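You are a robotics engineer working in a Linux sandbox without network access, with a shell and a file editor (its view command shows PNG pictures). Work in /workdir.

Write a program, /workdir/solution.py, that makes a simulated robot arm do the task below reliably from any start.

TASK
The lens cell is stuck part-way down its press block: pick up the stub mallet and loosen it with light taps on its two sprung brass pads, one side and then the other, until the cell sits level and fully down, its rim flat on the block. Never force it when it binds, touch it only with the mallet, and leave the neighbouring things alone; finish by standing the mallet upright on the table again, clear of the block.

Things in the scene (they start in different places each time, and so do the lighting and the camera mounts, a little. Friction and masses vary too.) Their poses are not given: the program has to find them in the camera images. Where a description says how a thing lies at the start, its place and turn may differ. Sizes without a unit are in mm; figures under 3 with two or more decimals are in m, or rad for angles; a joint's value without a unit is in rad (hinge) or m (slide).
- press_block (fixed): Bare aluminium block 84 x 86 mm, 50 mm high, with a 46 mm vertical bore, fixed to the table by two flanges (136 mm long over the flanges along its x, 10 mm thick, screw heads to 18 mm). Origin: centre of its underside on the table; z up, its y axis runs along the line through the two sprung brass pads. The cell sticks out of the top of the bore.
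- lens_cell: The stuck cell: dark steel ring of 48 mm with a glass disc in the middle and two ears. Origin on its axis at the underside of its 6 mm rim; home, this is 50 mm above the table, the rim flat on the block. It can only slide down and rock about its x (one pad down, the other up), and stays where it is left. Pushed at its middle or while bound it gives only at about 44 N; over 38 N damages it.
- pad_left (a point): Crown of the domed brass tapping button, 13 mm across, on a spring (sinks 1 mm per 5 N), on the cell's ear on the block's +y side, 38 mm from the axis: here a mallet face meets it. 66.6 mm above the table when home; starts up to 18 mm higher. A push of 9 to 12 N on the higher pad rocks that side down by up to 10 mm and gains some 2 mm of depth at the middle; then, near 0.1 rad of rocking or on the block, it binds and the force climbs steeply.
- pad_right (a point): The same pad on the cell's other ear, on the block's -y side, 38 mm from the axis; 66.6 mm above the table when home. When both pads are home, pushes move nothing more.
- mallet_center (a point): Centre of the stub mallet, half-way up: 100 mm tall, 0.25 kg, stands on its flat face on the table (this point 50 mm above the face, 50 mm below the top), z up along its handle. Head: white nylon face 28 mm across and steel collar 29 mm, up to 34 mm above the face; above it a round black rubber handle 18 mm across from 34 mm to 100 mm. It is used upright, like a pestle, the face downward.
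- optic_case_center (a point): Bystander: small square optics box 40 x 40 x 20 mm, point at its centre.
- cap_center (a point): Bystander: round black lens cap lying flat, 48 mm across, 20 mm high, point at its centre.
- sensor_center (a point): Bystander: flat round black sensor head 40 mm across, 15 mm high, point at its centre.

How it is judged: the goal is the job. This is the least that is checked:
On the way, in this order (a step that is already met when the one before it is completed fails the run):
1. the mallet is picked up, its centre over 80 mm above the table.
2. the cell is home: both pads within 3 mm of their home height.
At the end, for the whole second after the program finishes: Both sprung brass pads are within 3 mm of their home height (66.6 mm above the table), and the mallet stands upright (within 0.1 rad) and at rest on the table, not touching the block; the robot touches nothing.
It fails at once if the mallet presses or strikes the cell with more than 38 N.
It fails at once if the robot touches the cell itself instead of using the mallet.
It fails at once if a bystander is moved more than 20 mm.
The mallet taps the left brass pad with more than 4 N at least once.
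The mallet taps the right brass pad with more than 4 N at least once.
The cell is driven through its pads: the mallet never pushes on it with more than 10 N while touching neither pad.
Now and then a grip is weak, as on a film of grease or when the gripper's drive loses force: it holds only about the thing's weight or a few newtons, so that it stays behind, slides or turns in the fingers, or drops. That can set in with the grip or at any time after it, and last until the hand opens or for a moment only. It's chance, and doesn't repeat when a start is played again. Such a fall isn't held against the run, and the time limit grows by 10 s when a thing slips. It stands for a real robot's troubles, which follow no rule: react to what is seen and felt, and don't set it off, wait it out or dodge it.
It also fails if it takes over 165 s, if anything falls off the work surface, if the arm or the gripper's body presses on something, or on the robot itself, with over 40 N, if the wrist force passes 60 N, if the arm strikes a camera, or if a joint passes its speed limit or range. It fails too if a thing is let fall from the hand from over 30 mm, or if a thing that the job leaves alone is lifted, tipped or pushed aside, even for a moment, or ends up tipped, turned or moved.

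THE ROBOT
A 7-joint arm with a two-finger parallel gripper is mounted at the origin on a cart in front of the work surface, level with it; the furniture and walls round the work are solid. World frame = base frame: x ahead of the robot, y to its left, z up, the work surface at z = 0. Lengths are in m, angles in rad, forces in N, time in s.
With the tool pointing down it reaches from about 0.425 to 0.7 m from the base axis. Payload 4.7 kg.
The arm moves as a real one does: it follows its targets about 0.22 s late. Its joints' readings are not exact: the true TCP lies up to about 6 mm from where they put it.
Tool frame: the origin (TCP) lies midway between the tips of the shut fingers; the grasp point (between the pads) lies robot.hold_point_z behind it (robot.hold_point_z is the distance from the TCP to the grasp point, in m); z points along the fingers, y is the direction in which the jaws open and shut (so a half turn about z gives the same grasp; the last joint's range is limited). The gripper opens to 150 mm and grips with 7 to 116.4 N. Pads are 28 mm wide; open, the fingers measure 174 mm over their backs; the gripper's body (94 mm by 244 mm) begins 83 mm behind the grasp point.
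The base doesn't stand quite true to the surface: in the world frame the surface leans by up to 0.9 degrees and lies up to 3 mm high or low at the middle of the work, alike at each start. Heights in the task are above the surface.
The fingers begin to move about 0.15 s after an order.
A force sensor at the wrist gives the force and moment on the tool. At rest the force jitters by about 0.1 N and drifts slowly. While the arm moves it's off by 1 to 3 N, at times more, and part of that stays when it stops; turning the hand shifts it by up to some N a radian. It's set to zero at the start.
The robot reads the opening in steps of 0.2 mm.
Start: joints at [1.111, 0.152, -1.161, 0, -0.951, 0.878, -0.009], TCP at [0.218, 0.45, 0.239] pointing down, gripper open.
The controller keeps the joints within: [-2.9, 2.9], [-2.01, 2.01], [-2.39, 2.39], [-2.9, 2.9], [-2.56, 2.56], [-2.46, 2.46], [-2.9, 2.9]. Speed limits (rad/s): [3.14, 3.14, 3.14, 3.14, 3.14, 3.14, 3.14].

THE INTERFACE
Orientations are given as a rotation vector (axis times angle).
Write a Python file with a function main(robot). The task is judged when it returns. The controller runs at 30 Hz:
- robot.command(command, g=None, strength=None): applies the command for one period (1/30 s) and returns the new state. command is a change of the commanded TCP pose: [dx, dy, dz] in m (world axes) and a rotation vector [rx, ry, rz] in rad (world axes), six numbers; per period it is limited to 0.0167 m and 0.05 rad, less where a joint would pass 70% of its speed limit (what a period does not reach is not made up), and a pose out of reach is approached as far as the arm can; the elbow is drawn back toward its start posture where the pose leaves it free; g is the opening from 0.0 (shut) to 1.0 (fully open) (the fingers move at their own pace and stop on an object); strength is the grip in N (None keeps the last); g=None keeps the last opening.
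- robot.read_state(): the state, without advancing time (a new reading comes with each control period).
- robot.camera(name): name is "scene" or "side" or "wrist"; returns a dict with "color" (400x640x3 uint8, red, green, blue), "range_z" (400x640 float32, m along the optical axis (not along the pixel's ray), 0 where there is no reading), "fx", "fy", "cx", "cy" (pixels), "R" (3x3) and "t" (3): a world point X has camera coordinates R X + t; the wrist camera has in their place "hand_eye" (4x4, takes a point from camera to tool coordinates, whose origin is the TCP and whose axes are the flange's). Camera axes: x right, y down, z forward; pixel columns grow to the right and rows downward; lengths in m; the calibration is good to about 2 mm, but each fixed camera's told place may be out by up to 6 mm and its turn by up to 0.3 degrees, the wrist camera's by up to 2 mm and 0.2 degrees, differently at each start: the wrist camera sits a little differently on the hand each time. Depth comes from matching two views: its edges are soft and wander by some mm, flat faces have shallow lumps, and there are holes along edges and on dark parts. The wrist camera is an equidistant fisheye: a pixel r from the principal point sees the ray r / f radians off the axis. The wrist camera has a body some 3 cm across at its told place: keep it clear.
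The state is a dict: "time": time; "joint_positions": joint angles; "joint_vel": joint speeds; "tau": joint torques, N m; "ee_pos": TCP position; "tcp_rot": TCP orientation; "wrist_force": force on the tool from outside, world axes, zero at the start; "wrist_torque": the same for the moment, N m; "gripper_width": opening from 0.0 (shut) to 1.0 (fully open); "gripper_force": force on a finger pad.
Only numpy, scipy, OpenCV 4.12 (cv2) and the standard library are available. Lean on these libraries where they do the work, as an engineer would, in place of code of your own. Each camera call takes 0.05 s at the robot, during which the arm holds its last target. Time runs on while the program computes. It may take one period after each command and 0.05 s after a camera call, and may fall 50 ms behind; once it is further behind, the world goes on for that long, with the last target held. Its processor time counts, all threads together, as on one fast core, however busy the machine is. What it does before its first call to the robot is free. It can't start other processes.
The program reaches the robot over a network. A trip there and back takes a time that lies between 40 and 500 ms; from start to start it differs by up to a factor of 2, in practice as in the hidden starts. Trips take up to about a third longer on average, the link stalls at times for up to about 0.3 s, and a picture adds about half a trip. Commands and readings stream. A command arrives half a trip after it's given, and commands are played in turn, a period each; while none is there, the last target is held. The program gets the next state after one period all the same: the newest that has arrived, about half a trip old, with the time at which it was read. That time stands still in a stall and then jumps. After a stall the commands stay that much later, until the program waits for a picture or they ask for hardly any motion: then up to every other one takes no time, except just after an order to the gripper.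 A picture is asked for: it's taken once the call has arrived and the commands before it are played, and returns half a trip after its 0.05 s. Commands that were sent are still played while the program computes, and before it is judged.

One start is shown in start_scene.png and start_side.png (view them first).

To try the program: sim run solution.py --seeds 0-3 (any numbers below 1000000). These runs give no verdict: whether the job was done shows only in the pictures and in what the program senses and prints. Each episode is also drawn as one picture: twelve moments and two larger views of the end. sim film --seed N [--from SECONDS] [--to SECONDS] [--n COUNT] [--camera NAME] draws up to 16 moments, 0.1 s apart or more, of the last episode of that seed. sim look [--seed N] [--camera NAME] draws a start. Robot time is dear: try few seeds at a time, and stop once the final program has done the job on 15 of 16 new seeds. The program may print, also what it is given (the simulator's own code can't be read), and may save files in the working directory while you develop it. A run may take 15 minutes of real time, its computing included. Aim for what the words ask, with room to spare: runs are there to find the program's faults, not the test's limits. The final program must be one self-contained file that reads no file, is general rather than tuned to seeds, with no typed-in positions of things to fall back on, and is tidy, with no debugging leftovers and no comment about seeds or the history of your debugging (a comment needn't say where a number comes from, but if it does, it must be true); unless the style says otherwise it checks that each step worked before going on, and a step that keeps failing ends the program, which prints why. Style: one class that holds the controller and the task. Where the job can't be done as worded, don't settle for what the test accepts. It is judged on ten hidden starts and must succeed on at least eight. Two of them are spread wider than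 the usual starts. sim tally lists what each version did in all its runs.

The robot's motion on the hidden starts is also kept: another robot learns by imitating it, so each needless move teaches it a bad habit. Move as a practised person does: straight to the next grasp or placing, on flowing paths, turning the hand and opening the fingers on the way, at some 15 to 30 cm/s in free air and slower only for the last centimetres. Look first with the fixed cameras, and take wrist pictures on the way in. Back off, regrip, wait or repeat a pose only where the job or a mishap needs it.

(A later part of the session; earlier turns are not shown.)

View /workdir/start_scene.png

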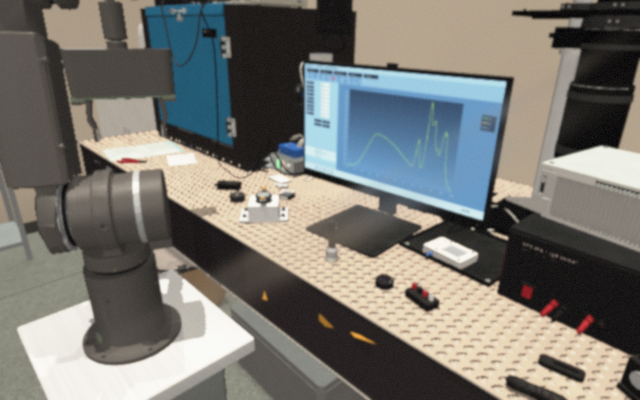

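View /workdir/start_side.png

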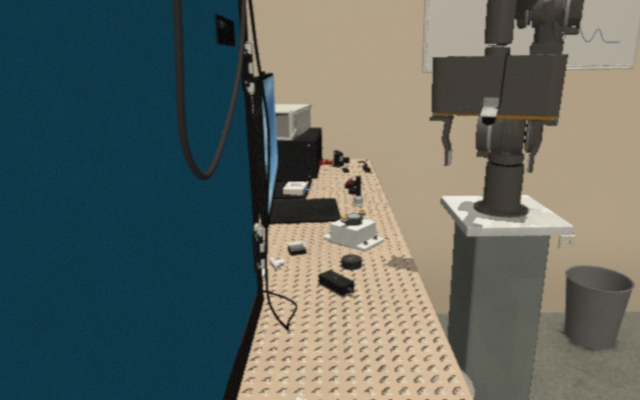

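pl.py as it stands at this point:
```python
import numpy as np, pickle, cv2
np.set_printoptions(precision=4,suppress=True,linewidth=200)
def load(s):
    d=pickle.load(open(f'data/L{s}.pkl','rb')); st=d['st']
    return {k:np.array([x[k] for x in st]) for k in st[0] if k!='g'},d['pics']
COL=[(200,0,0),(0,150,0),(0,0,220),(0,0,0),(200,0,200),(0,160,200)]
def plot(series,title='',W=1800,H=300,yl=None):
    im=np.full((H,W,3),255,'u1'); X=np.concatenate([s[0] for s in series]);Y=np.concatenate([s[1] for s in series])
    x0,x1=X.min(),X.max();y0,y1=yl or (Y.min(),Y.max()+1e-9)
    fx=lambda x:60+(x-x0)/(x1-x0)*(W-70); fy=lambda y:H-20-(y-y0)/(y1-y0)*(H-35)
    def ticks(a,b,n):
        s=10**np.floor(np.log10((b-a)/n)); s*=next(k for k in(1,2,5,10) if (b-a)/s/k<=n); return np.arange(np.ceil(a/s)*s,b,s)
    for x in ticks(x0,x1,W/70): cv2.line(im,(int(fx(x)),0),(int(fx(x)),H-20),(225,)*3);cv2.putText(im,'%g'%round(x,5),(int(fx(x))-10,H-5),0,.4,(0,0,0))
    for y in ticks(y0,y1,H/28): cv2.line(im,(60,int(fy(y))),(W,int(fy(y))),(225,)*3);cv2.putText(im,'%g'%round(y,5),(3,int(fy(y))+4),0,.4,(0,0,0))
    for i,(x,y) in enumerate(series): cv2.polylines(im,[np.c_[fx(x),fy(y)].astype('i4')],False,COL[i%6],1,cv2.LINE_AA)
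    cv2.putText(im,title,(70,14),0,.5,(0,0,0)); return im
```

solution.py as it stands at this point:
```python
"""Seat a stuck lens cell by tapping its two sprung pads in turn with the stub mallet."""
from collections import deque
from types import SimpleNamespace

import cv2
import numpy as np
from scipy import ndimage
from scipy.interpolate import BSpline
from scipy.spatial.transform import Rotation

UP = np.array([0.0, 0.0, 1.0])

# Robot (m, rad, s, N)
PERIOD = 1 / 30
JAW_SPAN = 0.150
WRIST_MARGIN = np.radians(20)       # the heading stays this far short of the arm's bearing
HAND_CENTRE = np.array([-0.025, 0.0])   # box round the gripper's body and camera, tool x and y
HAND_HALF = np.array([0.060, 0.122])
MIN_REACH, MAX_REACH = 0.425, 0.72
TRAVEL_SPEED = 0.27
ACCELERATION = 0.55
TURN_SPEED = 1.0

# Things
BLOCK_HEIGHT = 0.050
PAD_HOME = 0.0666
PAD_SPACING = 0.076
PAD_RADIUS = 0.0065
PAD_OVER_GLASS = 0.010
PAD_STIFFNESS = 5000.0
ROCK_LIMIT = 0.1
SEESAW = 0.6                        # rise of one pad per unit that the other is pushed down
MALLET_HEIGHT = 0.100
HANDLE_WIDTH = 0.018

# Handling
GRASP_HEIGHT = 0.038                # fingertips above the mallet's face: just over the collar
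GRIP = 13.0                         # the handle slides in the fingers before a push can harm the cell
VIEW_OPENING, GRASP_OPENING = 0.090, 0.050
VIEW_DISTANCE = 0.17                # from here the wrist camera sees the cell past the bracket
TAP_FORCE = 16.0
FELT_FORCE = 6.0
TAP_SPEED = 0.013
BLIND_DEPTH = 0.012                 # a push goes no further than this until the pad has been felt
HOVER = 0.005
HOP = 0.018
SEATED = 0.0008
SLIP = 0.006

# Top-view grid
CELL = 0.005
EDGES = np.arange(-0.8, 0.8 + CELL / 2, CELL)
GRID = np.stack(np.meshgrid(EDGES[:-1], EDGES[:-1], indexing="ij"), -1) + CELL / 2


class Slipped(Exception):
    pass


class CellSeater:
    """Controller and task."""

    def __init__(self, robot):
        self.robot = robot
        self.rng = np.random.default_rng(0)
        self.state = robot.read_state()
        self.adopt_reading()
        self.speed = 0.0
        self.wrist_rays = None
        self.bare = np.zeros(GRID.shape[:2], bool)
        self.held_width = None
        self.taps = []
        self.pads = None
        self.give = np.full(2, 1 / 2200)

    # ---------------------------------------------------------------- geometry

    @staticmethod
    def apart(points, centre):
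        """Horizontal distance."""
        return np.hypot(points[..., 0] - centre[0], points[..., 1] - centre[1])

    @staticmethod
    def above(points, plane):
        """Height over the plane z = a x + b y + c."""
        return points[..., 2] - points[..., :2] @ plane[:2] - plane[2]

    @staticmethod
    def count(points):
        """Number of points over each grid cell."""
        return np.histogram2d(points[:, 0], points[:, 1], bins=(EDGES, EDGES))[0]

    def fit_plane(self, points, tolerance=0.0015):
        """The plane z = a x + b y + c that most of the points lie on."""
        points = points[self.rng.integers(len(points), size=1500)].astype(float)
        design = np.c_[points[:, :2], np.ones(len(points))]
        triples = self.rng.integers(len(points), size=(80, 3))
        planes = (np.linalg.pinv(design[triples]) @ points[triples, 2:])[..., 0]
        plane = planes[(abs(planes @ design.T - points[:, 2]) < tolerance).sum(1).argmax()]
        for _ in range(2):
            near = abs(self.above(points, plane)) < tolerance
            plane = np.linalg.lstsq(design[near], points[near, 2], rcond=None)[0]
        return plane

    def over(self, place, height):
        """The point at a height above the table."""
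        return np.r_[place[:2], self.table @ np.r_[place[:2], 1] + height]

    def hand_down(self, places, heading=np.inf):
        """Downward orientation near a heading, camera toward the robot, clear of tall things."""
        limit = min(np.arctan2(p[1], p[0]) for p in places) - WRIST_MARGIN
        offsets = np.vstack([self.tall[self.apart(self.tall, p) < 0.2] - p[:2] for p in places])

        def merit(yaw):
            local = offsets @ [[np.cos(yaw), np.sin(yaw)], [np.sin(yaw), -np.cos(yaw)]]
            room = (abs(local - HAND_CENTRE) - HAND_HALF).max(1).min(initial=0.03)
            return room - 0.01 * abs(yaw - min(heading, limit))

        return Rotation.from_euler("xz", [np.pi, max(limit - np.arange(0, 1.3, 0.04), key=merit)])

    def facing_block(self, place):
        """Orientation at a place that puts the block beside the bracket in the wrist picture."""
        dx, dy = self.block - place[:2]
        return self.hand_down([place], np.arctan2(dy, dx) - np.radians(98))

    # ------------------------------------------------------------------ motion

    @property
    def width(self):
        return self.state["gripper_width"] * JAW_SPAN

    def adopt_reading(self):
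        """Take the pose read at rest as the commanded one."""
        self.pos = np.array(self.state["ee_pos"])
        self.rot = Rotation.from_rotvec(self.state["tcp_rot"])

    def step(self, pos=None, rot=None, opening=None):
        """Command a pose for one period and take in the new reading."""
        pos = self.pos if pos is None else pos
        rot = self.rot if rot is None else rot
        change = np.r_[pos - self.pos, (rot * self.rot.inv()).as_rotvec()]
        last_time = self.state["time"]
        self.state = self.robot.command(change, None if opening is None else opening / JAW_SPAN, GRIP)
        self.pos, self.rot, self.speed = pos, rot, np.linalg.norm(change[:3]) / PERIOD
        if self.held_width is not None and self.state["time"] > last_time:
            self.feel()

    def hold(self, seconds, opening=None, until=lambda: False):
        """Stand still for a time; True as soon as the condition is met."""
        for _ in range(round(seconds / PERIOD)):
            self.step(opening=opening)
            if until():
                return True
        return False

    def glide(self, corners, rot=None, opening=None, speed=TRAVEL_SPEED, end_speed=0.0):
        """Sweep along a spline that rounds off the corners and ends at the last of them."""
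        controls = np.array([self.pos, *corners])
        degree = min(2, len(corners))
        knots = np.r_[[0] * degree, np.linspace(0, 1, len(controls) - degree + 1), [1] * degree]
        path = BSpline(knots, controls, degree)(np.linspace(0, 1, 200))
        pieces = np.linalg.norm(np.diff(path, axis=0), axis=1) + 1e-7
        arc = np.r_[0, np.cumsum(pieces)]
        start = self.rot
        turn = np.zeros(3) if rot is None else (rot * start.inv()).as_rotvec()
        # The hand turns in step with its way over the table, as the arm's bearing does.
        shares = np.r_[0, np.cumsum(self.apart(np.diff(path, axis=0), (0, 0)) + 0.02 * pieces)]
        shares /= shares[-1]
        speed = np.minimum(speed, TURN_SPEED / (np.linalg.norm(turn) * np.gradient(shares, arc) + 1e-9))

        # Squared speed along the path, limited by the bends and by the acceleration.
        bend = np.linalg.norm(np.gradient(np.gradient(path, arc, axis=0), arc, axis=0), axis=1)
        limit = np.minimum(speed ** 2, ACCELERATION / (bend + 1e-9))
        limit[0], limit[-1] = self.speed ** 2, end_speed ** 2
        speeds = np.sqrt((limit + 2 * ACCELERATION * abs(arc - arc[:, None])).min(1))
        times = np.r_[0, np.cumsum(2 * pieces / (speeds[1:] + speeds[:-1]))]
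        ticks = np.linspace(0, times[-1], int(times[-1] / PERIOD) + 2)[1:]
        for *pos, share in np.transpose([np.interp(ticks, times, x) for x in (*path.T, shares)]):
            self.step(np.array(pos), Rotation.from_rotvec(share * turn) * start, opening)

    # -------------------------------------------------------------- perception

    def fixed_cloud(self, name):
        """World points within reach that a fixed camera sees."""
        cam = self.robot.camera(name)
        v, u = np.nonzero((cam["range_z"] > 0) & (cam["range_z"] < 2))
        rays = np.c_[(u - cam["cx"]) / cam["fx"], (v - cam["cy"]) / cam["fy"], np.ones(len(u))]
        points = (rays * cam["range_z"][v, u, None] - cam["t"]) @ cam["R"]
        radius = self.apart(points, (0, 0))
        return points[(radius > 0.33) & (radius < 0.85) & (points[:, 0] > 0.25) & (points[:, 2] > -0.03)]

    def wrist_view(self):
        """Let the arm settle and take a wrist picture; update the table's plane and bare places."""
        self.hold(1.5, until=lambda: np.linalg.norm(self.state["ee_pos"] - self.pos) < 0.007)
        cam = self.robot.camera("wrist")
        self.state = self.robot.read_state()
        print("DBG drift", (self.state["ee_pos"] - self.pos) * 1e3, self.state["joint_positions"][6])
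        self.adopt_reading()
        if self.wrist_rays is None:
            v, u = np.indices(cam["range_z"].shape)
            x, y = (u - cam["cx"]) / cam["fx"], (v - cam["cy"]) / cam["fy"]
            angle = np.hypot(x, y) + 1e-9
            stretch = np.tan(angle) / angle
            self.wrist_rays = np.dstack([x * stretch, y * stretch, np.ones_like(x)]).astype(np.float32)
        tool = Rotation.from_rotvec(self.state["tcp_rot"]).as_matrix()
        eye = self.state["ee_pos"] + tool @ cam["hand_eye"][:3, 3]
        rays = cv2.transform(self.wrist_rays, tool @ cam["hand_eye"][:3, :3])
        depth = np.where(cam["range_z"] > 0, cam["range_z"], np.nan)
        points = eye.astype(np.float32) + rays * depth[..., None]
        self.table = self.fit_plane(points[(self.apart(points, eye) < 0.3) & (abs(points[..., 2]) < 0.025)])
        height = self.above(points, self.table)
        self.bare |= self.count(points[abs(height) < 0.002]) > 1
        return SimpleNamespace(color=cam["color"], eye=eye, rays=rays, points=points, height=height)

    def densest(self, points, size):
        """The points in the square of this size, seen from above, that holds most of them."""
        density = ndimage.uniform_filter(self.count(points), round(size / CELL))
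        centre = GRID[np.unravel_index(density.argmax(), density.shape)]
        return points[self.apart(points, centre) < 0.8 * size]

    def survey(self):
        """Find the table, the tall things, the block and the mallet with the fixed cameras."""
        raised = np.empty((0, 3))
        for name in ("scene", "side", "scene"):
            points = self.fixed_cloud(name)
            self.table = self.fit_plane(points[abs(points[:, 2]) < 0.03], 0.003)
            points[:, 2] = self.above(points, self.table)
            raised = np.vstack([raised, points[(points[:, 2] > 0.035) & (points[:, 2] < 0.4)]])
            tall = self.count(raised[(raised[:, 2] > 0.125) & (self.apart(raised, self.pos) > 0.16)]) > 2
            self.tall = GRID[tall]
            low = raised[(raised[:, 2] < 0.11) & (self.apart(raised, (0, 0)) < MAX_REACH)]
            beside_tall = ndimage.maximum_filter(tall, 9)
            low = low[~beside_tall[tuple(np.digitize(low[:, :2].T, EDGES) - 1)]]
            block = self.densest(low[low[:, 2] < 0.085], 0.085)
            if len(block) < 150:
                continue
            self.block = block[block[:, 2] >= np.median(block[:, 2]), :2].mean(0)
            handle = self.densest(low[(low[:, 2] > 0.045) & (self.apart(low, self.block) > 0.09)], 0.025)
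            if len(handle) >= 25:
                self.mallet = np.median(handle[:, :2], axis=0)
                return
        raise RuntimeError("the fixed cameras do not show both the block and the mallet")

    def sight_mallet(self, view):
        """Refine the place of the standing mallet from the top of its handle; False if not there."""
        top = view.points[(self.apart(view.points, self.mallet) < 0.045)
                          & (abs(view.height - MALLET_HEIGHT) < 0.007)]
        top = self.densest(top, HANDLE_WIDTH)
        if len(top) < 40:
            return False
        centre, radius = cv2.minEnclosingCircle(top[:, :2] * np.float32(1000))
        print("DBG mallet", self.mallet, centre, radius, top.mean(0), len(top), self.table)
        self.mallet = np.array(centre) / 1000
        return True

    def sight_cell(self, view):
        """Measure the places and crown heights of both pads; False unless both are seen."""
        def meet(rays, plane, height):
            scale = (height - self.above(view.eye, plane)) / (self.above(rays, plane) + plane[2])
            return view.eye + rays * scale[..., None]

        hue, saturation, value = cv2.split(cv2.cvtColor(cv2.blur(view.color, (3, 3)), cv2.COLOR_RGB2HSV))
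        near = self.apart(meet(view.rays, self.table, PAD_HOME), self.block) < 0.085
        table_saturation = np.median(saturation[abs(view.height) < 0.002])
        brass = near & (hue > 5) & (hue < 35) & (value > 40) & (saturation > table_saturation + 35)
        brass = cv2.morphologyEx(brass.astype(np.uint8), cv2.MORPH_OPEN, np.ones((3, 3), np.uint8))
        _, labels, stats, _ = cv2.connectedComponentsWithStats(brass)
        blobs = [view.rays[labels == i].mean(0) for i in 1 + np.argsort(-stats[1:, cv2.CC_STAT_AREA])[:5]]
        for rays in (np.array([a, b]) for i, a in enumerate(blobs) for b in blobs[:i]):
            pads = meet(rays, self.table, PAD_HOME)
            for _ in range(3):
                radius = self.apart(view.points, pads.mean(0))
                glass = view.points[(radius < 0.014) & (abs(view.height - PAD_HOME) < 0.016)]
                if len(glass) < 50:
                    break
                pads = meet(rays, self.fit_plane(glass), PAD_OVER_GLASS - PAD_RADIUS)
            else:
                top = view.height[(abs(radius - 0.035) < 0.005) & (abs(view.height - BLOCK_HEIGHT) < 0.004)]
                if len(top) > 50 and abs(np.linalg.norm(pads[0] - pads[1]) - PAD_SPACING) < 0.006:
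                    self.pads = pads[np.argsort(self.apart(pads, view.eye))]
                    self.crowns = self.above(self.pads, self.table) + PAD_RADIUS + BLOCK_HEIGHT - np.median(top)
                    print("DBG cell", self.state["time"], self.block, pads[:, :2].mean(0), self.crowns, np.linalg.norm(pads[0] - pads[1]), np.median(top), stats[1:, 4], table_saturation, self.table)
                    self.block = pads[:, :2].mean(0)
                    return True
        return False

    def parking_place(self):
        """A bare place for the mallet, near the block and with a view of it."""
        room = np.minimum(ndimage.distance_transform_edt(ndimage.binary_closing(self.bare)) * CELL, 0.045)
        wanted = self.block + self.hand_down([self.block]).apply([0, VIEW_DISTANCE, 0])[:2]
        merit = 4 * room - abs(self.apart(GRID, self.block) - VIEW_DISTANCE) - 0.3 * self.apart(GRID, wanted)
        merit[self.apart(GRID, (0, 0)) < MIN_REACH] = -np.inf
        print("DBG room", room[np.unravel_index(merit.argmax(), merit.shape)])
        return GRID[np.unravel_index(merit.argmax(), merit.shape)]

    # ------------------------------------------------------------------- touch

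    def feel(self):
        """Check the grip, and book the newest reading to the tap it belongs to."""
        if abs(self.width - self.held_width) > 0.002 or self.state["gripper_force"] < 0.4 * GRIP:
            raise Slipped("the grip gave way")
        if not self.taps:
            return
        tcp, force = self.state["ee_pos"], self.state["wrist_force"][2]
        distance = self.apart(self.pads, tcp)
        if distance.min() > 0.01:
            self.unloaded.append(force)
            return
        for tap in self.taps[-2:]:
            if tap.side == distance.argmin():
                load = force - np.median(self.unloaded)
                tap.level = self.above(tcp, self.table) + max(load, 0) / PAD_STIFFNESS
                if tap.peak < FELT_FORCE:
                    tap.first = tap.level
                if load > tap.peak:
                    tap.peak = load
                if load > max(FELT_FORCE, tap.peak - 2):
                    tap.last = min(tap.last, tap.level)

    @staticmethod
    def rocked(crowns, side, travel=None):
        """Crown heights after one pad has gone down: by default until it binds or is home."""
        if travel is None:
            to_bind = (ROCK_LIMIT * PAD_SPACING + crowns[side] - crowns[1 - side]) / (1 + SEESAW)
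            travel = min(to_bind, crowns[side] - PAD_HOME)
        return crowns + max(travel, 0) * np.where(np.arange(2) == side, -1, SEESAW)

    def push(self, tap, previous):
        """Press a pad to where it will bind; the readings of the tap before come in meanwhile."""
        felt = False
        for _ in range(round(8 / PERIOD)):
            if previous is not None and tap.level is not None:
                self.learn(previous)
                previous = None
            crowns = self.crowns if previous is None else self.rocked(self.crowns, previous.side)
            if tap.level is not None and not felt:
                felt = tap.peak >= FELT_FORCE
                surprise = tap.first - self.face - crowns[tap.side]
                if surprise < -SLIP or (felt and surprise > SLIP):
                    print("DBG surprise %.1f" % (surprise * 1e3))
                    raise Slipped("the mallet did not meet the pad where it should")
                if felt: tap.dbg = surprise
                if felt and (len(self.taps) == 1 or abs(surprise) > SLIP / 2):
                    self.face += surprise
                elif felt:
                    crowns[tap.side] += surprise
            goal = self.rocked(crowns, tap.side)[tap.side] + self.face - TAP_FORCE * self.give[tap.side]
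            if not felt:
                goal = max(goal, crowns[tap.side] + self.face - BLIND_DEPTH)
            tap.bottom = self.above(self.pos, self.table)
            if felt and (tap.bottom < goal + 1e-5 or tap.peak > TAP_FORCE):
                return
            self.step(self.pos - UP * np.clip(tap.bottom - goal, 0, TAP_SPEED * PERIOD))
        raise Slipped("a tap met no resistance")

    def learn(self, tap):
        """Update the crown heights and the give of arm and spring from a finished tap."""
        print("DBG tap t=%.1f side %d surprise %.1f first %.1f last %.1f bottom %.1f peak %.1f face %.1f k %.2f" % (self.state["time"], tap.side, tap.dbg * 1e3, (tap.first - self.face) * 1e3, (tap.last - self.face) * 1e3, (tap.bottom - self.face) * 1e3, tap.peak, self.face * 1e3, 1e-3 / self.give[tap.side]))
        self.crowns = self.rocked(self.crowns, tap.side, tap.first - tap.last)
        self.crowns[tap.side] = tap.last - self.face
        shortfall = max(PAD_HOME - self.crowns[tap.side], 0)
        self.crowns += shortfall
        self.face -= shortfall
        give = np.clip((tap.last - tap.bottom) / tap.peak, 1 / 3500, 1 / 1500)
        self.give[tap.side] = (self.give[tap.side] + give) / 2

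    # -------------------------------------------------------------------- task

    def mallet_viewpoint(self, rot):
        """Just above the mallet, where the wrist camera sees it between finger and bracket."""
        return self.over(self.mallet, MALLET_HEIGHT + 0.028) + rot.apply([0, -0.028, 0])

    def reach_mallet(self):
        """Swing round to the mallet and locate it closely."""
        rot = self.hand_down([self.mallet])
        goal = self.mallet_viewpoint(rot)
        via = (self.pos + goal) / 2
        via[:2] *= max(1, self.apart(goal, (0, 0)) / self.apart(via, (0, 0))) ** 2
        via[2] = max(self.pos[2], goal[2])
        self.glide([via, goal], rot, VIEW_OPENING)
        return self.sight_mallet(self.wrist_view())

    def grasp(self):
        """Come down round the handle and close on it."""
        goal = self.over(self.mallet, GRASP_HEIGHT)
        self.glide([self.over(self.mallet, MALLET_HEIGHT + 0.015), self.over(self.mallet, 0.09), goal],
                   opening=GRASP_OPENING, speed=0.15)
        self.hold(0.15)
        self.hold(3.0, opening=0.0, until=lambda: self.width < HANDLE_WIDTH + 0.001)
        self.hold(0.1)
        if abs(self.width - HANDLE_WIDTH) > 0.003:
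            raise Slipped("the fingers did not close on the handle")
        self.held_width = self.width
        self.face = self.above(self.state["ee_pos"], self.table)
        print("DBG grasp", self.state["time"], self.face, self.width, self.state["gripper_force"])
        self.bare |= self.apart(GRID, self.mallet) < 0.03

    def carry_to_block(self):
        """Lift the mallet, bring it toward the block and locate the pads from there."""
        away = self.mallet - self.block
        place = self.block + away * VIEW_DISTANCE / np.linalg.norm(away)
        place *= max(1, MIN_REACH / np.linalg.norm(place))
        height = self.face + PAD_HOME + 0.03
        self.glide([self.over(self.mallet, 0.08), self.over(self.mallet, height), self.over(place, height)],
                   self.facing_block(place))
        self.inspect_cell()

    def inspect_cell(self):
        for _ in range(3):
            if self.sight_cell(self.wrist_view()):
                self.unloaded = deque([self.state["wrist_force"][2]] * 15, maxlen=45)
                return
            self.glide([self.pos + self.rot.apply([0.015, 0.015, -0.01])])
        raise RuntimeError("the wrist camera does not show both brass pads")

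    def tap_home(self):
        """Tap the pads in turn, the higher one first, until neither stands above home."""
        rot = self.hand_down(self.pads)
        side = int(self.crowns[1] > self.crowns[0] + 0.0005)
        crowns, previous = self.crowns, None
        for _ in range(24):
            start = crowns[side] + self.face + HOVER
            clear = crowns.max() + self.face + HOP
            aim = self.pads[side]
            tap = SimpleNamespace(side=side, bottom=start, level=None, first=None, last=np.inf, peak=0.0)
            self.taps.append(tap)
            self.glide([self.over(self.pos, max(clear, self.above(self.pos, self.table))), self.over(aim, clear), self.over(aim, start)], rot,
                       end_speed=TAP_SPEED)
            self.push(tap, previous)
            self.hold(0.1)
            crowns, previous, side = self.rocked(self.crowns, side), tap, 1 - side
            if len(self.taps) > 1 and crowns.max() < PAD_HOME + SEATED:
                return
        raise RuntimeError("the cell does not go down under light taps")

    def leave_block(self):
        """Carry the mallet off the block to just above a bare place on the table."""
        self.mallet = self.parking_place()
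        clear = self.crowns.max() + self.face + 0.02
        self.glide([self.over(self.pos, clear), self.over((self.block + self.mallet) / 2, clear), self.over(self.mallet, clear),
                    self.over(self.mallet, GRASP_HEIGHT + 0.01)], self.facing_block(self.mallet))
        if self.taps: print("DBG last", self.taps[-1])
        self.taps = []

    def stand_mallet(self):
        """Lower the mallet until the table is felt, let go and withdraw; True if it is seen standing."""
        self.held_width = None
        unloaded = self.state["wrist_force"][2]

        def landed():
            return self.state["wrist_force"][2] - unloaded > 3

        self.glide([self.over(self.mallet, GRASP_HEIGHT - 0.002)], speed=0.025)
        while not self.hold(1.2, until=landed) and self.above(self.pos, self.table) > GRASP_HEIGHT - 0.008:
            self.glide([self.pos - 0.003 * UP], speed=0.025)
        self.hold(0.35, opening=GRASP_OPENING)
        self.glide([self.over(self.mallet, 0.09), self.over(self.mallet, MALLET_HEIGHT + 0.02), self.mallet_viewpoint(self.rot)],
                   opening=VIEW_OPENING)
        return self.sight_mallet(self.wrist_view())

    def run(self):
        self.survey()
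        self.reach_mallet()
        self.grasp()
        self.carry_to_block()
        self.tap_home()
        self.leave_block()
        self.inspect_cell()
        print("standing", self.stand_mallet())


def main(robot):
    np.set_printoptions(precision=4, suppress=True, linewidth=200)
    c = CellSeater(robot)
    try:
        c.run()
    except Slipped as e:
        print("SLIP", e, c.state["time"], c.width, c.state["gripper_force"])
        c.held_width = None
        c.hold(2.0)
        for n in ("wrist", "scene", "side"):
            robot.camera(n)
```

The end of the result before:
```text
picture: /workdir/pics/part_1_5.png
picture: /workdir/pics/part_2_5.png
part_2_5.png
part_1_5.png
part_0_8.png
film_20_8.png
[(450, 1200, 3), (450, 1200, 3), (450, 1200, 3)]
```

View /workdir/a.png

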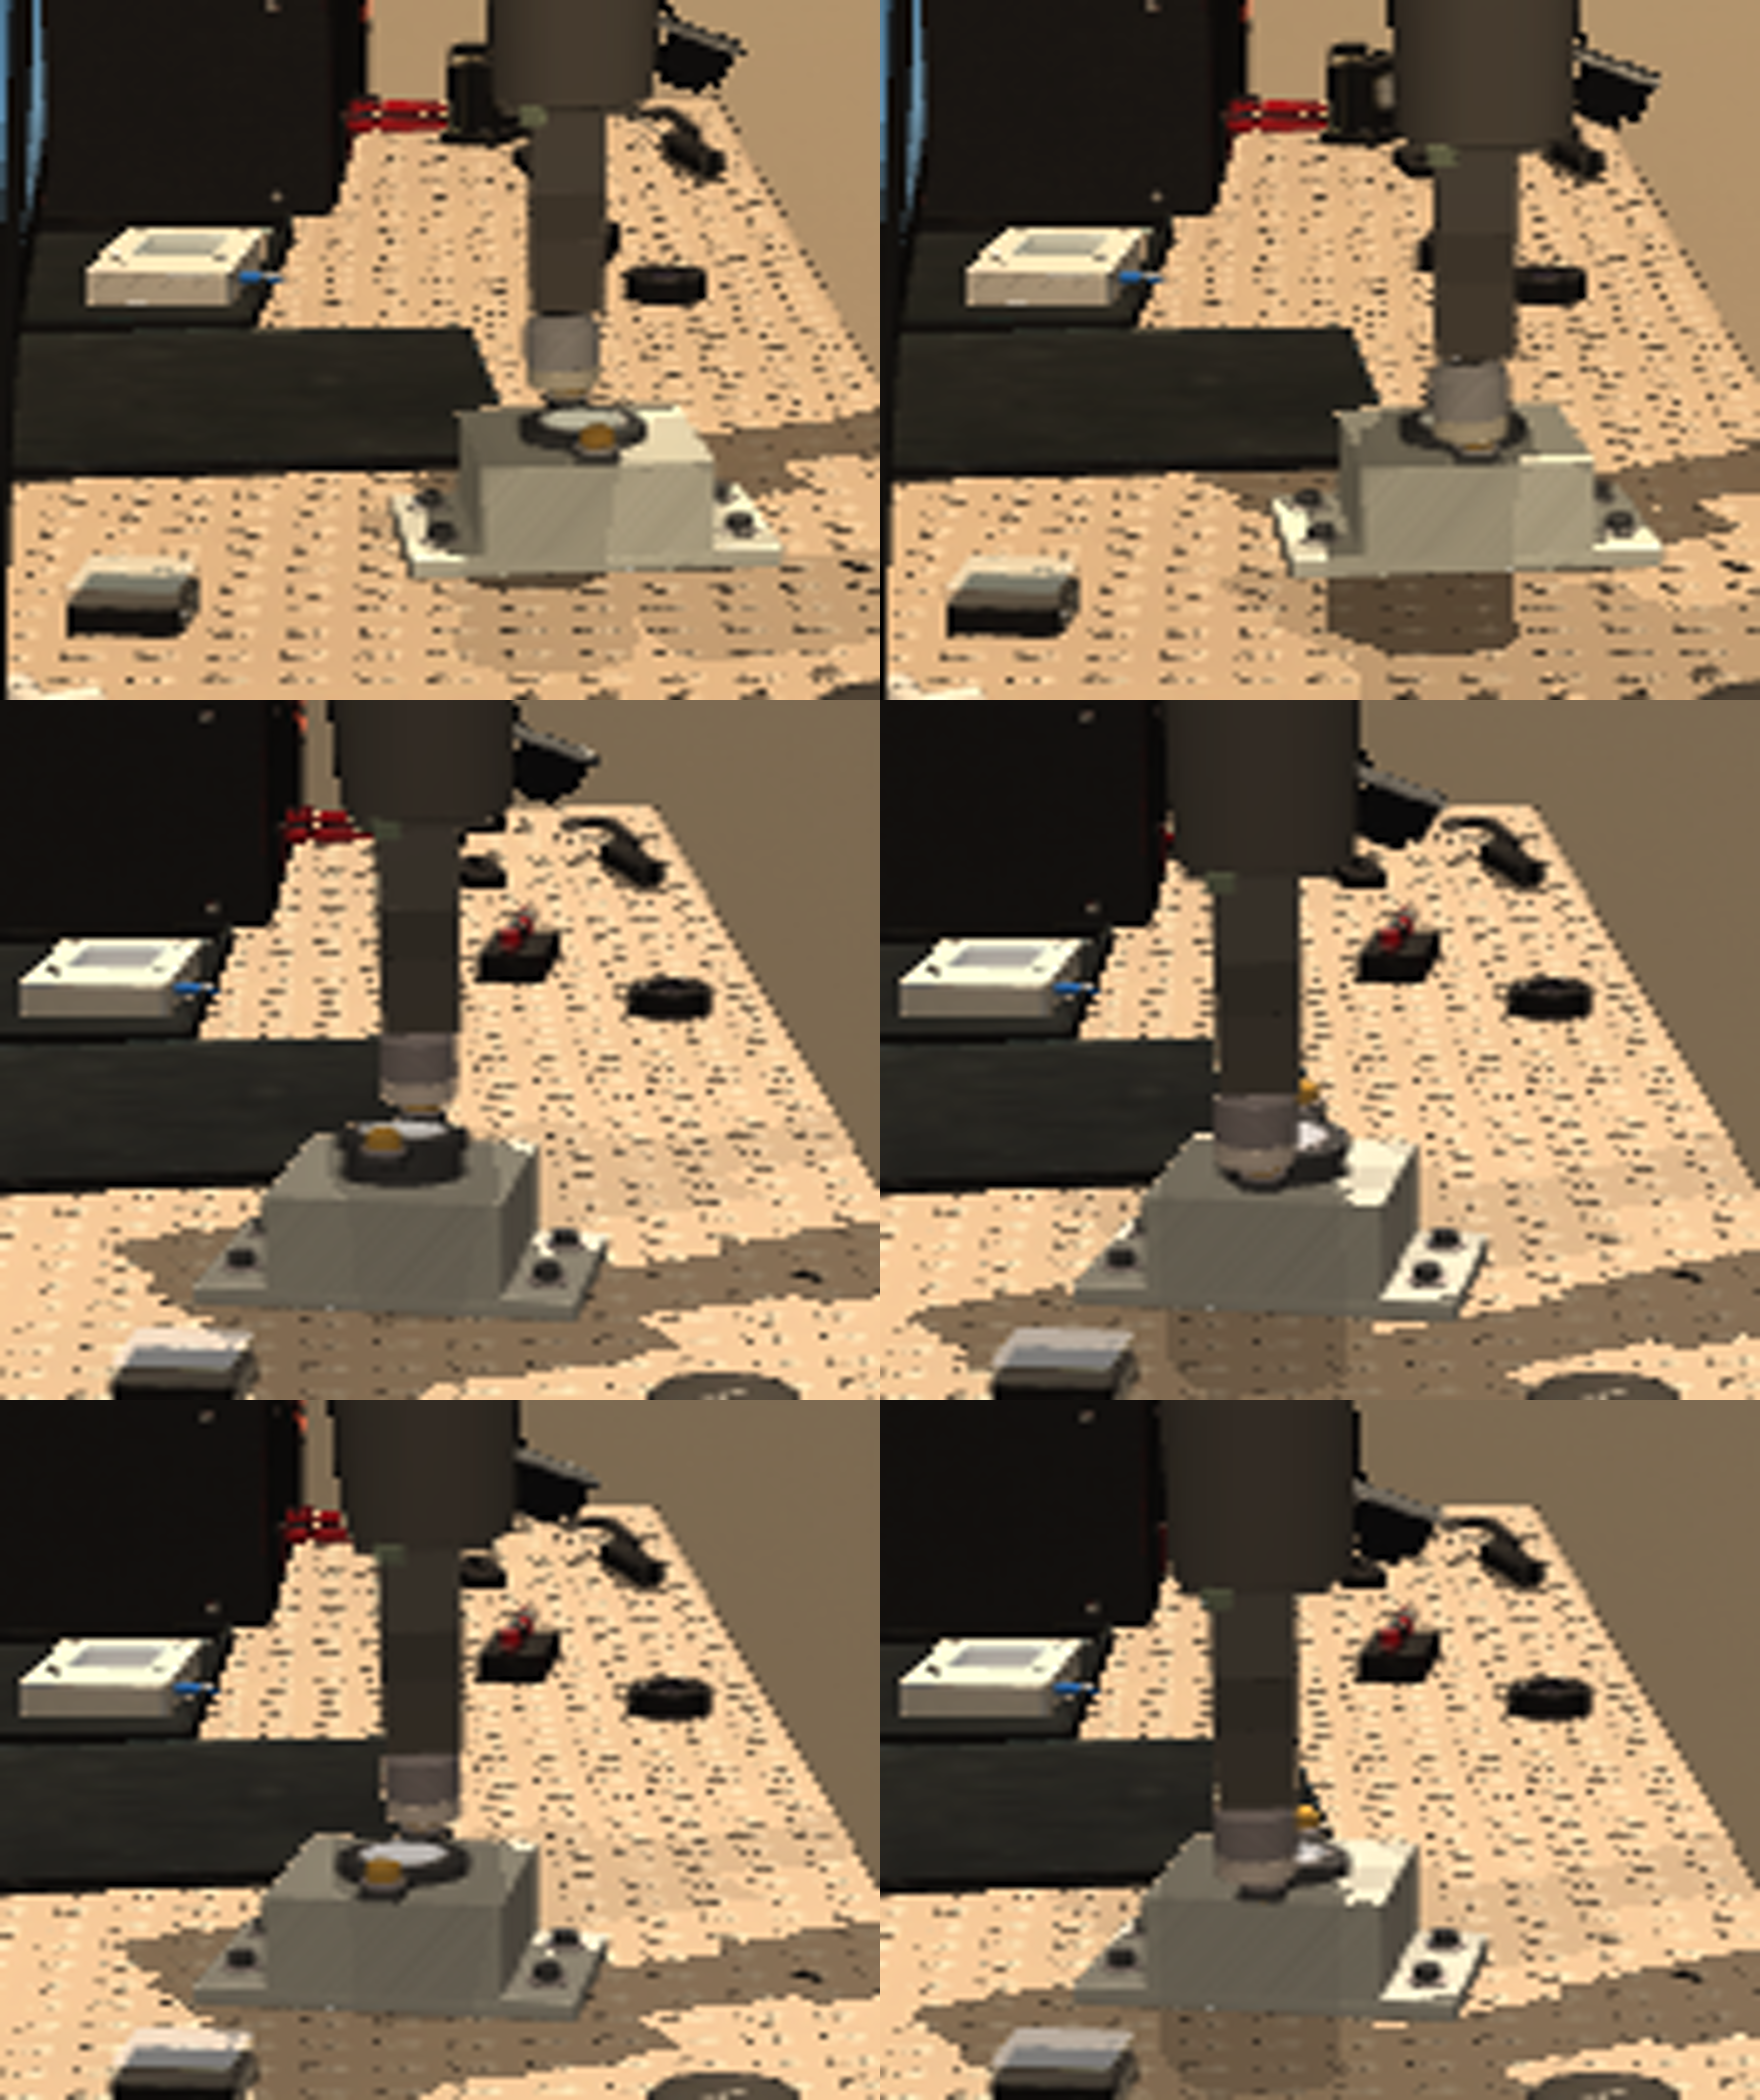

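```bash
cd /workdir; python3 - <<'E'
s=open('solution.py').read()
def rep(a,b):
    global s
    assert s.count(a)==1,a
    s=s.replace(a,b)
def between(a,b,new):
    global s
    i=s.index(a); j=s.index(b,i) if b else len(s); s=s[:i]+new+s[j:]
between("# Robot (m","    # ---------------------------------------------------------------- geometry",'''# Robot (m, rad, s, N)
PERIOD = 1 / 30
JAW_SPAN = 0.150
WRIST_MARGIN = np.radians(20)          # the last joint keeps the heading short of the arm's bearing
HAND_CENTRE = np.array([-0.025, 0.0])  # box round the gripper's body and camera, in tool x and y
HAND_HALF = np.array([0.060, 0.122])
MIN_REACH, MAX_REACH = 0.425, 0.72
TRAVEL_SPEED = 0.27
ACCELERATION = 0.55
TURN_SPEED = 1.0

# Things
BLOCK_HEIGHT = 0.050
BLOCK_RADIUS = 0.081                   # out to the corners of the flanges
PAD_HOME = 0.0666
PAD_HIGHEST = PAD_HOME + 0.018
PAD_SPACING = 0.076
PAD_RADIUS = 0.0065
PAD_OVER_GLASS = 0.0096
PAD_STIFFNESS = 5000.0
ROCK_LIMIT = 0.1
SEESAW = 0.55                          # rise of one pad per unit that the other is pushed down
MALLET_HEIGHT = 0.100
HEAD_RADIUS = 0.0145
HANDLE_WIDTH = 0.018

# Handling
GRASP_HEIGHT = 0.038                   # fingertips above the mallet's face: just over the collar
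GRIP = 13.0                            # the handle slides in the fingers before a push does harm
PIVOT_GRIP = 7.0
VIEW_OPENING, GRASP_OPENING = 0.090, 0.050
VIEW_DISTANCE = 0.17                   # from here the wrist camera sees the cell past the bracket
VIEW_OFFSET = 0.028                    # from here it sees the mallet between finger and bracket

# Tapping
TAP_FORCE = 16.0
FELT_FORCE = 6.0
TAP_SPEED = 0.013
HOP = 0.018                            # height of the arc from pad to pad
HOVER = 0.005                          # the slow push begins this far above a pad
BLIND_DEPTH = 0.012                    # and goes no further below it until it has been felt
EARLY, LATE = 0.005, 0.008             # meeting a pad beyond these means that the mallet has shifted
LAST_RISE = 0.0018                     # a pad that has come back up by less gets the last tap
SEATED = 0.0015

# Top-view grid
PITCH = 0.005
EDGES = np.arange(-0.8, 0.8 + PITCH / 2, PITCH)
GRID = np.stack(np.meshgrid(EDGES[:-1], EDGES[:-1], indexing="ij"), -1) + PITCH / 2


class Setback(Exception):
    """The mallet has to be stood on the table and taken afresh."""


class Dropped(Exception):
    """The mallet is not between the fingers."""


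class GiveUp(Exception):
    """The job cannot go on."""


class CellSeater:
    """Controller and task."""

    def __init__(self, robot):
        self.robot = robot
        self.rng = np.random.default_rng(0)
        self.state = robot.read_state()
        self.pos = self.rot = None              # commanded pose
        self.adopt_reading()
        self.speed = 0.0
        self.grip = GRIP
        self.wrist_rays = None
        self.table = None                       # plane
        self.tall = self.beside_tall = None     # places of tall things; grid mask round them
        self.bare = np.zeros(GRID.shape[:2], bool)
        self.block = self.mallet = None         # places
        self.footing = 0.0                      # height of what the mallet stands on
        self.pads = self.crowns = None          # places and heights
        self.face = GRASP_HEIGHT                # how far the mallet's face lies below the TCP
        self.holding = self.working = False
        self.taps = []
        self.unloaded = deque(maxlen=30)        # vertical force while the mallet hangs free
        self.give = np.full(2, 1 / 2200)        # of arm and spring together at each pad, m/N

''')
rep('''    def fit_plane(self''','''    @staticmethod
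    def lookup(grid, points):
        """Values of a grid under the points."""
        return grid[tuple(np.digitize(points[:, :2].T, EDGES[1:-1]))]

    def fit_plane(self''')
between("    def hand_down(","    # ------------------------------------------------------------------ motion",'''    def hand_room(self, places, heading):
        """Room, up to 3 cm, between the hand over these places and the tall things."""
        offsets = np.vstack([self.tall - place[:2] for place in places])
        local = offsets @ [[np.cos(heading), np.sin(heading)], [np.sin(heading), -np.cos(heading)]]
        return (abs(local - HAND_CENTRE) - HAND_HALF).max(1).min(initial=0.03)

    def hand_down(self, places, wanted=np.inf):
        """Downward orientation near a wanted heading, camera toward the robot, clear of tall things."""
        limit = min(np.arctan2(place[1], place[0]) for place in places) - WRIST_MARGIN
        heading = max(limit - np.arange(0, 1.3, 0.04),
                      key=lambda h: self.hand_room(places, h) - 0.01 * abs(h - min(wanted, limit)))
        return Rotation.from_euler("xz", [np.pi, heading])

    def facing_block(self, place):
        """Orientation at a place that puts the block beside the bracket in the wrist picture."""
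        dx, dy = self.block - place[:2]
        return self.hand_down([place], np.arctan2(dy, dx) - np.radians(98) if dy > 0 else np.inf)

''')
rep("opening / JAW_SPAN, GRIP)","opening / JAW_SPAN, self.grip)")
rep('''    def glide(self''','''    def arrive(self):
        """Wait until the readings show the arm close to its target."""
        self.hold(1.5, until=lambda: np.linalg.norm(self.state["ee_pos"] - self.pos) < 0.006)

    def rise(self, height):
        """Corners that lead straight up from here to a height."""
        top = self.over(self.pos, max(height, self.above(self.pos, self.table)))
        return [self.pos + 0.65 * (top - self.pos), top]

    def glide(self''')
rep('''        self.hold(1.5, until=lambda: np.linalg.norm(self.state["ee_pos"] - self.pos) < 0.007)
''','''        self.arrive()
''')
s=s.replace("size / CELL","size / PITCH").replace("* CELL,","* PITCH,")
rep('''            beside_tall = ndimage.maximum_filter(tall, 9)
            low = low[~beside_tall[tuple(np.digitize(low[:, :2].T, EDGES) - 1)]]
''','''            low = low[~self.lookup(self.beside_tall, low)]
''')
rep("self.tall = GRID[tall]","self.tall, self.beside_tall = GRID[tall], ndimage.maximum_filter(tall, 9)")
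rep('RuntimeError("the fixed','GiveUp("the fixed')
between("    def sight_mallet","    def sight_cell",'''    def sight_standing(self, view):
        """Locate the standing mallet by the top of its handle; False if it is not seen."""
        ceiling = self.above(self.pos, self.table) - 0.012
        points = view.points[(view.height > MALLET_HEIGHT - 0.01) & (view.height < ceiling)]
        points = points[~self.lookup(self.beside_tall, points) & (abs(self.apart(points, (0, 0)) - 0.53) < 0.19)]
        for reach in (0.045, 0.25):
            top = self.densest(points[self.apart(points, self.mallet) < reach], HANDLE_WIDTH)
            if len(top) < 40:
                continue
            heights = self.above(top, self.table)
            summit = np.percentile(heights, 80)
            centre, radius = cv2.minEnclosingCircle(top[abs(heights - summit) < 0.007, :2] * np.float32(1000))
            print("DBG mallet", self.state["time"], self.mallet, np.array(centre), radius, summit, len(top))
            if abs(2 * radius / 1000 - HANDLE_WIDTH) < 0.006 and summit > MALLET_HEIGHT - 0.004:
                self.mallet = np.array(centre) / 1000
                self.footing = summit - MALLET_HEIGHT if summit > MALLET_HEIGHT + 0.003 else 0.0
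                return True
        return False

    def sight_lying(self, view):
        """End of the fallen mallet's handle and the direction toward its head, or None."""
        low = (view.height > 0.013) & (view.height < 0.042) & (self.apart(view.points, self.block) > 0.062)
        _, labels, stats, _ = cv2.connectedComponentsWithStats(
            cv2.morphologyEx(low.astype(np.uint8), cv2.MORPH_CLOSE, np.ones((5, 5), np.uint8)))
        for label in 1 + np.flatnonzero(stats[1:, cv2.CC_STAT_AREA] > 300):
            points = view.points[low & (labels == label)].astype(float)
            centre, axes = cv2.PCACompute(points[:, :2].copy(), None)
            along, across = axes @ (points[:, :2] - centre).T
            heights = self.above(points, self.table)
            if np.cov(along, heights)[0, 1] < 0:
                along, axes = -along, axes * [[-1], [1]]
            tail, face = np.percentile(along, [0.3, 99.7])
            handle, head = along < tail + 0.04, along > face - 0.03
            sides = np.array([np.percentile(across[part], [2, 98]) for part in (handle, head)])
            thin, thick = np.ptp(sides, axis=1)
            print("DBG lying", centre, face - tail, thin, thick, np.percentile(heights[handle], 85), np.percentile(heights[head], 85))
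            if abs(face - tail - MALLET_HEIGHT) < 0.012 and thin + 0.004 < thick < 2 * HEAD_RADIUS + 0.008:
                on_handle, on_head = centre + np.c_[[tail + 0.02, face - 0.015], sides.mean(1)] @ axes
                direction = (on_head - on_handle) / np.linalg.norm(on_head - on_handle)
                axis_height = np.percentile(heights[handle], 85) - HANDLE_WIDTH / 2
                return self.over(on_handle - 0.02 * direction, axis_height), np.r_[direction, 0]
        return None

''')
between("    def parking_place","    # ------------------------------------------------------------------- touch",'''    def bare_place(self, wanted):
        """A bare place near the wanted one, far enough from the block for a view of it."""
        room = np.minimum(ndimage.distance_transform_edt(ndimage.binary_closing(self.bare)) * PITCH, 0.045)
        merit = 12 * room - self.apart(GRID, wanted)
        merit[(self.apart(GRID, (0, 0)) < MIN_REACH) | (room < 0.02)] = -np.inf
        merit -= 3 * np.maximum(VIEW_DISTANCE + VIEW_OFFSET - self.apart(GRID, self.block), 0)
        print("DBG room", room[np.unravel_index(merit.argmax(), merit.shape)])
        return GRID[np.unravel_index(merit.argmax(), merit.shape)] if np.isfinite(merit.max()) else self.mallet

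''')
between("    def feel(self","    @staticmethod\n    def rocked",'''    def feel(self):
        """Check the grip, and book the newest reading to the tap that it belongs to."""
        tcp, force = self.state["ee_pos"], self.state["wrist_force"][2]
        if self.width < HANDLE_WIDTH / 2:
            raise Dropped("the mallet has left the fingers")
        if self.working and not self.grip_is_firm():
            raise Setback("the grip has given way")
        distance = self.apart(self.pads, tcp) if self.taps else np.array([np.inf])
        if distance.min() > 0.01:
            if self.above(tcp, self.table) > self.face + 0.005:
                self.unloaded.append(force)
            return
        for tap in self.taps[-2:]:
            if tap.side == distance.argmin():
                load = force - np.median(self.unloaded)
                tap.level = self.above(tcp, self.table) + max(load, 0) / PAD_STIFFNESS
                if tap.peak < FELT_FORCE and tap.load < FELT_FORCE / 2:
                    tap.first = tap.level
                if load > max(FELT_FORCE, tap.peak - 2):
                    tap.last = min(tap.last, tap.level)
                tap.peak, tap.load = max(tap.peak, min(load, tap.load)), load

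    def grip_is_firm(self):
        return abs(self.width - HANDLE_WIDTH) < 0.0025 and self.state["gripper_force"] > 0.5 * GRIP

''')
between("    def push(self",None,'''    def push(self, tap):
        """Press a pad down to where it will bind; the readings of the tap before come in meanwhile."""
        previous = self.taps[-2] if len(self.taps) > 1 else None
        for _ in range(round(6 / PERIOD)):
            if previous is not None and tap.level is not None:
                self.learn(previous)
                previous = None
            crowns = self.crowns if previous is None else self.rocked(self.crowns, previous.side)
            felt = tap.peak >= FELT_FORCE
            surprise = 0.0 if tap.first is None else tap.first - self.face - crowns[tap.side]
            if surprise < -LATE or (felt and surprise > EARLY):
                print("DBG surprise %.1f" % (surprise * 1e3))
                break
            if felt and len(self.taps) == 1:
                self.face += surprise
            goal = self.rocked(crowns, tap.side)[tap.side] + self.face - TAP_FORCE * self.give[tap.side]
            if not felt:
                goal = max(goal, crowns[tap.side] + self.face - BLIND_DEPTH)
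            tap.bottom = self.above(self.pos, self.table)
            if felt and (tap.bottom < goal + 1e-5 or tap.peak > TAP_FORCE):
                return
            self.step(self.pos - UP * np.clip(tap.bottom - goal, 0, TAP_SPEED * PERIOD))
        raise Setback("the mallet did not meet the pad where it should")

    def learn(self, tap):
        """Update the crown heights and the give of arm and spring from a finished tap."""
        print("DBG tap t=%.1f side %d expected %.1f first %.1f last %.1f bottom %.1f peak %.1f face %.1f k %.2f" % (self.state["time"], tap.side, self.crowns[tap.side] * 1e3, (tap.first - self.face) * 1e3, (tap.last - self.face) * 1e3, (tap.bottom - self.face) * 1e3, tap.peak, self.face * 1e3, 1e-3 / self.give[tap.side]))
        crown = tap.last - self.face
        self.crowns = self.rocked(self.crowns, tap.side, tap.first - tap.last)
        self.crowns[tap.side] = crown
        if crown < PAD_HOME or (crown < PAD_HOME + EARLY and tap.peak > TAP_FORCE + 3):
            # The ear has met the block, which tells where the mallet's face really is.
            self.face += crown - PAD_HOME
            self.crowns = np.maximum(self.crowns - (crown - PAD_HOME), PAD_HOME)
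        give = np.clip((tap.last - tap.bottom) / tap.peak, 1 / 3500, 1 / 1500)
        self.give[tap.side] = (self.give[tap.side] + give) / 2

    # -------------------------------------------------------------------- task

    def look_at_mallet(self):
        """Go just above where the mallet should stand and take a wrist picture."""
        rot = self.facing_block(self.mallet)
        height = self.footing + MALLET_HEIGHT + 0.028
        goal = self.over(self.mallet, height) + rot.apply([0, -VIEW_OFFSET, 0])
        if self.pos[2] < goal[2] - 0.01:
            corners = self.rise(height - 0.005)
        else:
            middle = (self.pos + goal) / 2
            swing = max(1, self.apart(goal, (0, 0)) / self.apart(middle, (0, 0))) ** 2
            corners = [np.r_[middle[:2] * swing, max(self.pos[2], goal[2])]]
        self.glide([*corners, goal], rot, VIEW_OPENING)
        return self.wrist_view()

    def find_mallet(self):
        """End above the standing mallet, after a search or standing it up if need be; return the view."""
        search = [self.mallet + shift for shift in ([0.03, 0.16], [0.05, -0.1], [0.0, 0.28])]
        for _ in range(9):
            expected = self.mallet
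            view = self.look_at_mallet()
            if self.sight_standing(view):
                if self.apart(self.mallet, expected) < 0.03:
                    return view
            elif lying := self.sight_lying(view):
                self.right_mallet(*lying)
            elif search:
                place = search.pop(0)
                self.mallet = place * np.clip(np.linalg.norm(place), MIN_REACH, 0.64) / np.linalg.norm(place)
                self.footing = PAD_HIGHEST
            else:
                break
        raise GiveUp("the mallet cannot be found or stood upright")

    def right_mallet(self, tail, direction):
        """Pinch the end of the fallen mallet's handle and swing it up about the edge of its face."""
        print("standing the fallen mallet up")
        overlap = 0.009
        pinch = tail + direction * overlap / 2
        edge = self.over(tail + direction * MALLET_HEIGHT, 0)
        lead = direction * (overlap / 2 - 0.014) - 0.008 * UP   # from the pinch to the TCP
        angles = np.linspace(0, np.pi / 2, 10)
        swing = Rotation.from_rotvec(np.outer(angles, np.cross(UP, direction))).apply(pinch - edge)
        path = edge + swing + lead - np.outer(0.003 * np.sin(angles) ** 4, UP)

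        limit = min(np.arctan2(path[:, 1], path[:, 0])) - WRIST_MARGIN
        heading = limit - (limit - np.arctan2(direction[1], direction[0])) % np.pi
        if self.hand_room(path, heading) < 0.003:
            raise GiveUp("there is no room for the hand where the mallet has fallen")
        self.grip = PIVOT_GRIP
        self.glide([np.r_[path[0, :2], self.pos[2]], self.over(path[0], 0.1), self.over(path[0], 0.03)],
                   Rotation.from_euler("xz", [np.pi, heading]), 0.04, end_speed=0.04)
        self.glide([path[0]], speed=0.04)
        self.close_fingers()
        self.glide(path[1:], speed=0.06)
        self.arrive()
        self.hold(0.35, opening=GRASP_OPENING)
        self.grip = GRIP
        self.mallet, self.footing = (edge + direction * HEAD_RADIUS)[:2], 0.0

    def close_fingers(self):
        self.hold(0.15)
        self.hold(2.5, opening=0.0, until=lambda: self.width < HANDLE_WIDTH + 0.001)
        self.hold(0.4, until=self.grip_is_firm)

    def grasp(self):
        """Come down round the handle and close on it."""
        self.glide([self.over(self.mallet, self.footing + height)
                    for height in (MALLET_HEIGHT + 0.018, MALLET_HEIGHT - 0.005, GRASP_HEIGHT)],
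                   opening=GRASP_OPENING, speed=0.15)
        for _ in range(3):
            self.close_fingers()
            print("DBG grasp", self.state["time"], self.width, self.state["gripper_force"])
            if self.grip_is_firm():
                self.holding = self.working = True
                self.face = GRASP_HEIGHT
                self.unloaded.append(self.state["wrist_force"][2])
                return
            self.hold(2.0, opening=GRASP_OPENING, until=lambda: self.width > 2 * HANDLE_WIDTH)
        raise Dropped("the fingers get no firm hold of the handle")

    def carry_to_block(self):
        """Lift the mallet, bring it toward the block and locate the pads from there."""
        dx, dy = self.block - self.mallet
        bearing = np.clip(abs(np.arctan2(dy, dx)), np.radians(20), np.radians(130))
        place = self.block - VIEW_DISTANCE * np.array([np.cos(bearing), np.sin(bearing)])
        place *= max(1, MIN_REACH / np.linalg.norm(place))
        height = self.face + PAD_HIGHEST + 0.012
        self.glide([*self.rise(height), self.over(place, height)], self.facing_block(place))
        self.inspect_cell(self.wrist_view())

    def inspect_cell(self, view):
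        """Measure the pads, moving a little for another picture if they are not both seen."""
        for _ in range(3):
            if self.sight_cell(view):
                return
            self.glide([self.pos + self.rot.apply([0.008, 0.02, 0])])
            view = self.wrist_view()
        if not self.sight_cell(view):
            raise GiveUp("the wrist camera does not show both brass pads")

    def is_seated(self):
        return self.crowns is not None and self.crowns.max() < PAD_HOME + SEATED

    def tap_home(self):
        """Tap the pads in turn, the higher one first, until a tap no longer lifts the other pad."""
        rot = self.hand_down(self.pads)
        side = int(self.crowns[1] > self.crowns[0] + 0.0005)
        crowns = self.crowns
        for _ in range(20):
            # Under load the arm yields outward, so aim a little short.
            aim = self.pads[side, :2] * (1 - 0.001 / self.apart(self.pads[side], (0, 0)))
            clear = crowns.max() + self.face + HOP if self.taps else self.above(self.pos, self.table)
            # Levels are TCP heights with the spring's sinking taken out: newest, at first touch, lowest.
            tap = SimpleNamespace(side=side, level=None, first=None, last=np.inf, bottom=None, load=0.0, peak=0.0)
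            self.taps.append(tap)
            self.glide([self.over(self.pos, clear), self.over(aim, clear),
                        self.over(aim, crowns[side] + self.face + HOVER)], rot, end_speed=TAP_SPEED)
            self.push(tap)
            self.hold(0.1)
            if len(self.taps) > 2 and tap.first - self.taps[-3].last < LAST_RISE:
                print("DBG taps", len(self.taps), tap.first - self.taps[-3].last)
                return
            crowns, side = self.rocked(self.crowns, side), 1 - side
        raise GiveUp("the cell does not go down under light taps")

    def stand_mallet(self, overhang=0.0):
        """Stand the mallet on a bare place and let go; it may hang lower than grasped by the overhang."""
        self.working, self.taps = False, []
        if self.apart(self.pos, self.block) < BLOCK_RADIUS + 0.03:
            place = self.bare_place(self.block + self.hand_down([self.block]).apply([0, VIEW_DISTANCE, 0])[:2])
            height = (PAD_HIGHEST if overhang else self.crowns.max()) + self.face + HOP + overhang / 2
        else:
            place, height = self.bare_place(self.pos), GRASP_HEIGHT + 0.03
        corners = self.rise(height)
        landing = np.clip(self.face, GRASP_HEIGHT - 0.004, GRASP_HEIGHT - 0.001) - 0.001
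        speed = 0.05 if overhang else 0.025
        self.glide([*corners, np.r_[place, corners[-1][2]], self.over(place, landing + 0.012 + overhang)],
                   self.facing_block(place), end_speed=speed)
        for extra in (0.0, 0.003, 0.006):
            self.glide([self.over(place, landing - extra)], speed=speed)
            if self.hold(1.4, until=lambda: self.state["ee_pos"][2] < self.pos[2] + 0.005
                         and self.state["wrist_force"][2] > np.percentile(self.unloaded, 30) + 2.5):
                break
        print("DBG stand", self.state["time"], extra)
        self.holding = False
        self.hold(0.35, opening=GRASP_OPENING)
        self.mallet, self.footing = place, 0.0

    def use_mallet(self):
        """Take the mallet, tap the cell home and stand the mallet on the table again."""
        try:
            self.grasp()
            self.carry_to_block()
            if not self.is_seated():
                self.tap_home()
        except Setback as trouble:
            print(f"{self.state['time']:.1f} s: {trouble}")
            self.stand_mallet(overhang=MALLET_HEIGHT / 2)
        except GiveUp:
            self.stand_mallet()
            raise
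        else:
            self.stand_mallet()

    def run(self):
        self.survey()
        self.find_mallet()
        for _ in range(5):
            try:
                self.use_mallet()
            except Dropped as trouble:
                print(f"{self.state['time']:.1f} s: {trouble}")
                self.holding, self.working, self.taps = False, False, []
                self.mallet = np.array(self.state["ee_pos"][:2])
                self.footing = PAD_HIGHEST if self.apart(self.mallet, self.block) < BLOCK_RADIUS else 0.0
            view = self.find_mallet()
            if self.pads is not None and self.footing == 0 and self.apart(self.mallet, self.block) > 0.12:
                if self.sight_cell(view) and self.is_seated():
                    print("cell seated: pads at {:.1f} and {:.1f} mm".format(*self.crowns * 1000))
                    return
        raise GiveUp("the cell is not seen seated after five goes with the mallet")


def main(robot):
    np.set_printoptions(precision=4, suppress=True, linewidth=200)  # DBG
    try:
        CellSeater(robot).run()
    except GiveUp as reason:
        print(f"giving up: {reason}")
''')
open('solution.py','w').write(s)
E
cp solution.py dev.py
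cat > off.py <<'E'
from pl import *
import dev,sys,time
class R:
    def __init__(s,P): s.P=P; s.i=0
    def read_state(s): return s.P[s.i][2]
    def camera(s,n): return s.P[s.i][1]
    def command(s,*a): return s.read_state()
def mk(s):
    S,P=load(s); r=R(P); c=dev.CellSeater(r); c.survey(); return S,P,r,c
if __name__=='__main__':
  for s in sys.argv[1:]:
    S,P,r,c=mk(s); print('seed',s)
    for r.i in range(1,len(P)):
        if P[r.i][0]!='wrist': continue
        t=time.process_time(); v=c.wrist_view(); print(' dist %.3f'%c.apart(c.pos,c.block),c.sight_cell(v),c.sight_standing(v),c.sight_lying(v),time.process_time()-t)
E
python3 off.py 3 4 5 6 7 8 | grep -v drift
```

```text
seed 3
Traceback (most recent call last):
  File "/workdir/off.py", line 15, in <module>
    t=time.process_time(); v=c.wrist_view(); print(' dist %.3f'%c.apart(c.pos,c.block),c.sight_cell(v),c.sight_standing(v),c.sight_lying(v),time.process_time()-t)
                             ~~~~~~~~~~~~^^
  File "/workdir/dev.py", line 233, in wrist_view
    self.arrive()
    ~~~~~~~~~~~^^
  File "/workdir/dev.py", line 188, in arrive
    self.hold(1.5, until=lambda: np.linalg.norm(self.state["ee_pos"] - self.pos) < 0.006)
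    ~~~~~~~~~^^^^^^^^^^^^^^^^^^^^^^^^^^^^^^^^^^^^^^^^^^^^^^^^^^^^^^^^^^^^^^^^^^^^^^^^^^^^
  File "/workdir/dev.py", line 181, in hold
    self.step(opening=opening)
    ~~~~~~~~~^^^^^^^^^^^^^^^^^
  File "/workdir/dev.py", line 175, in step
    if self.held_width is not None and self.state["time"] > last_time:
       ^^^^^^^^^^^^^^^
AttributeError: 'CellSeater' object has no attribute 'held_width'
```

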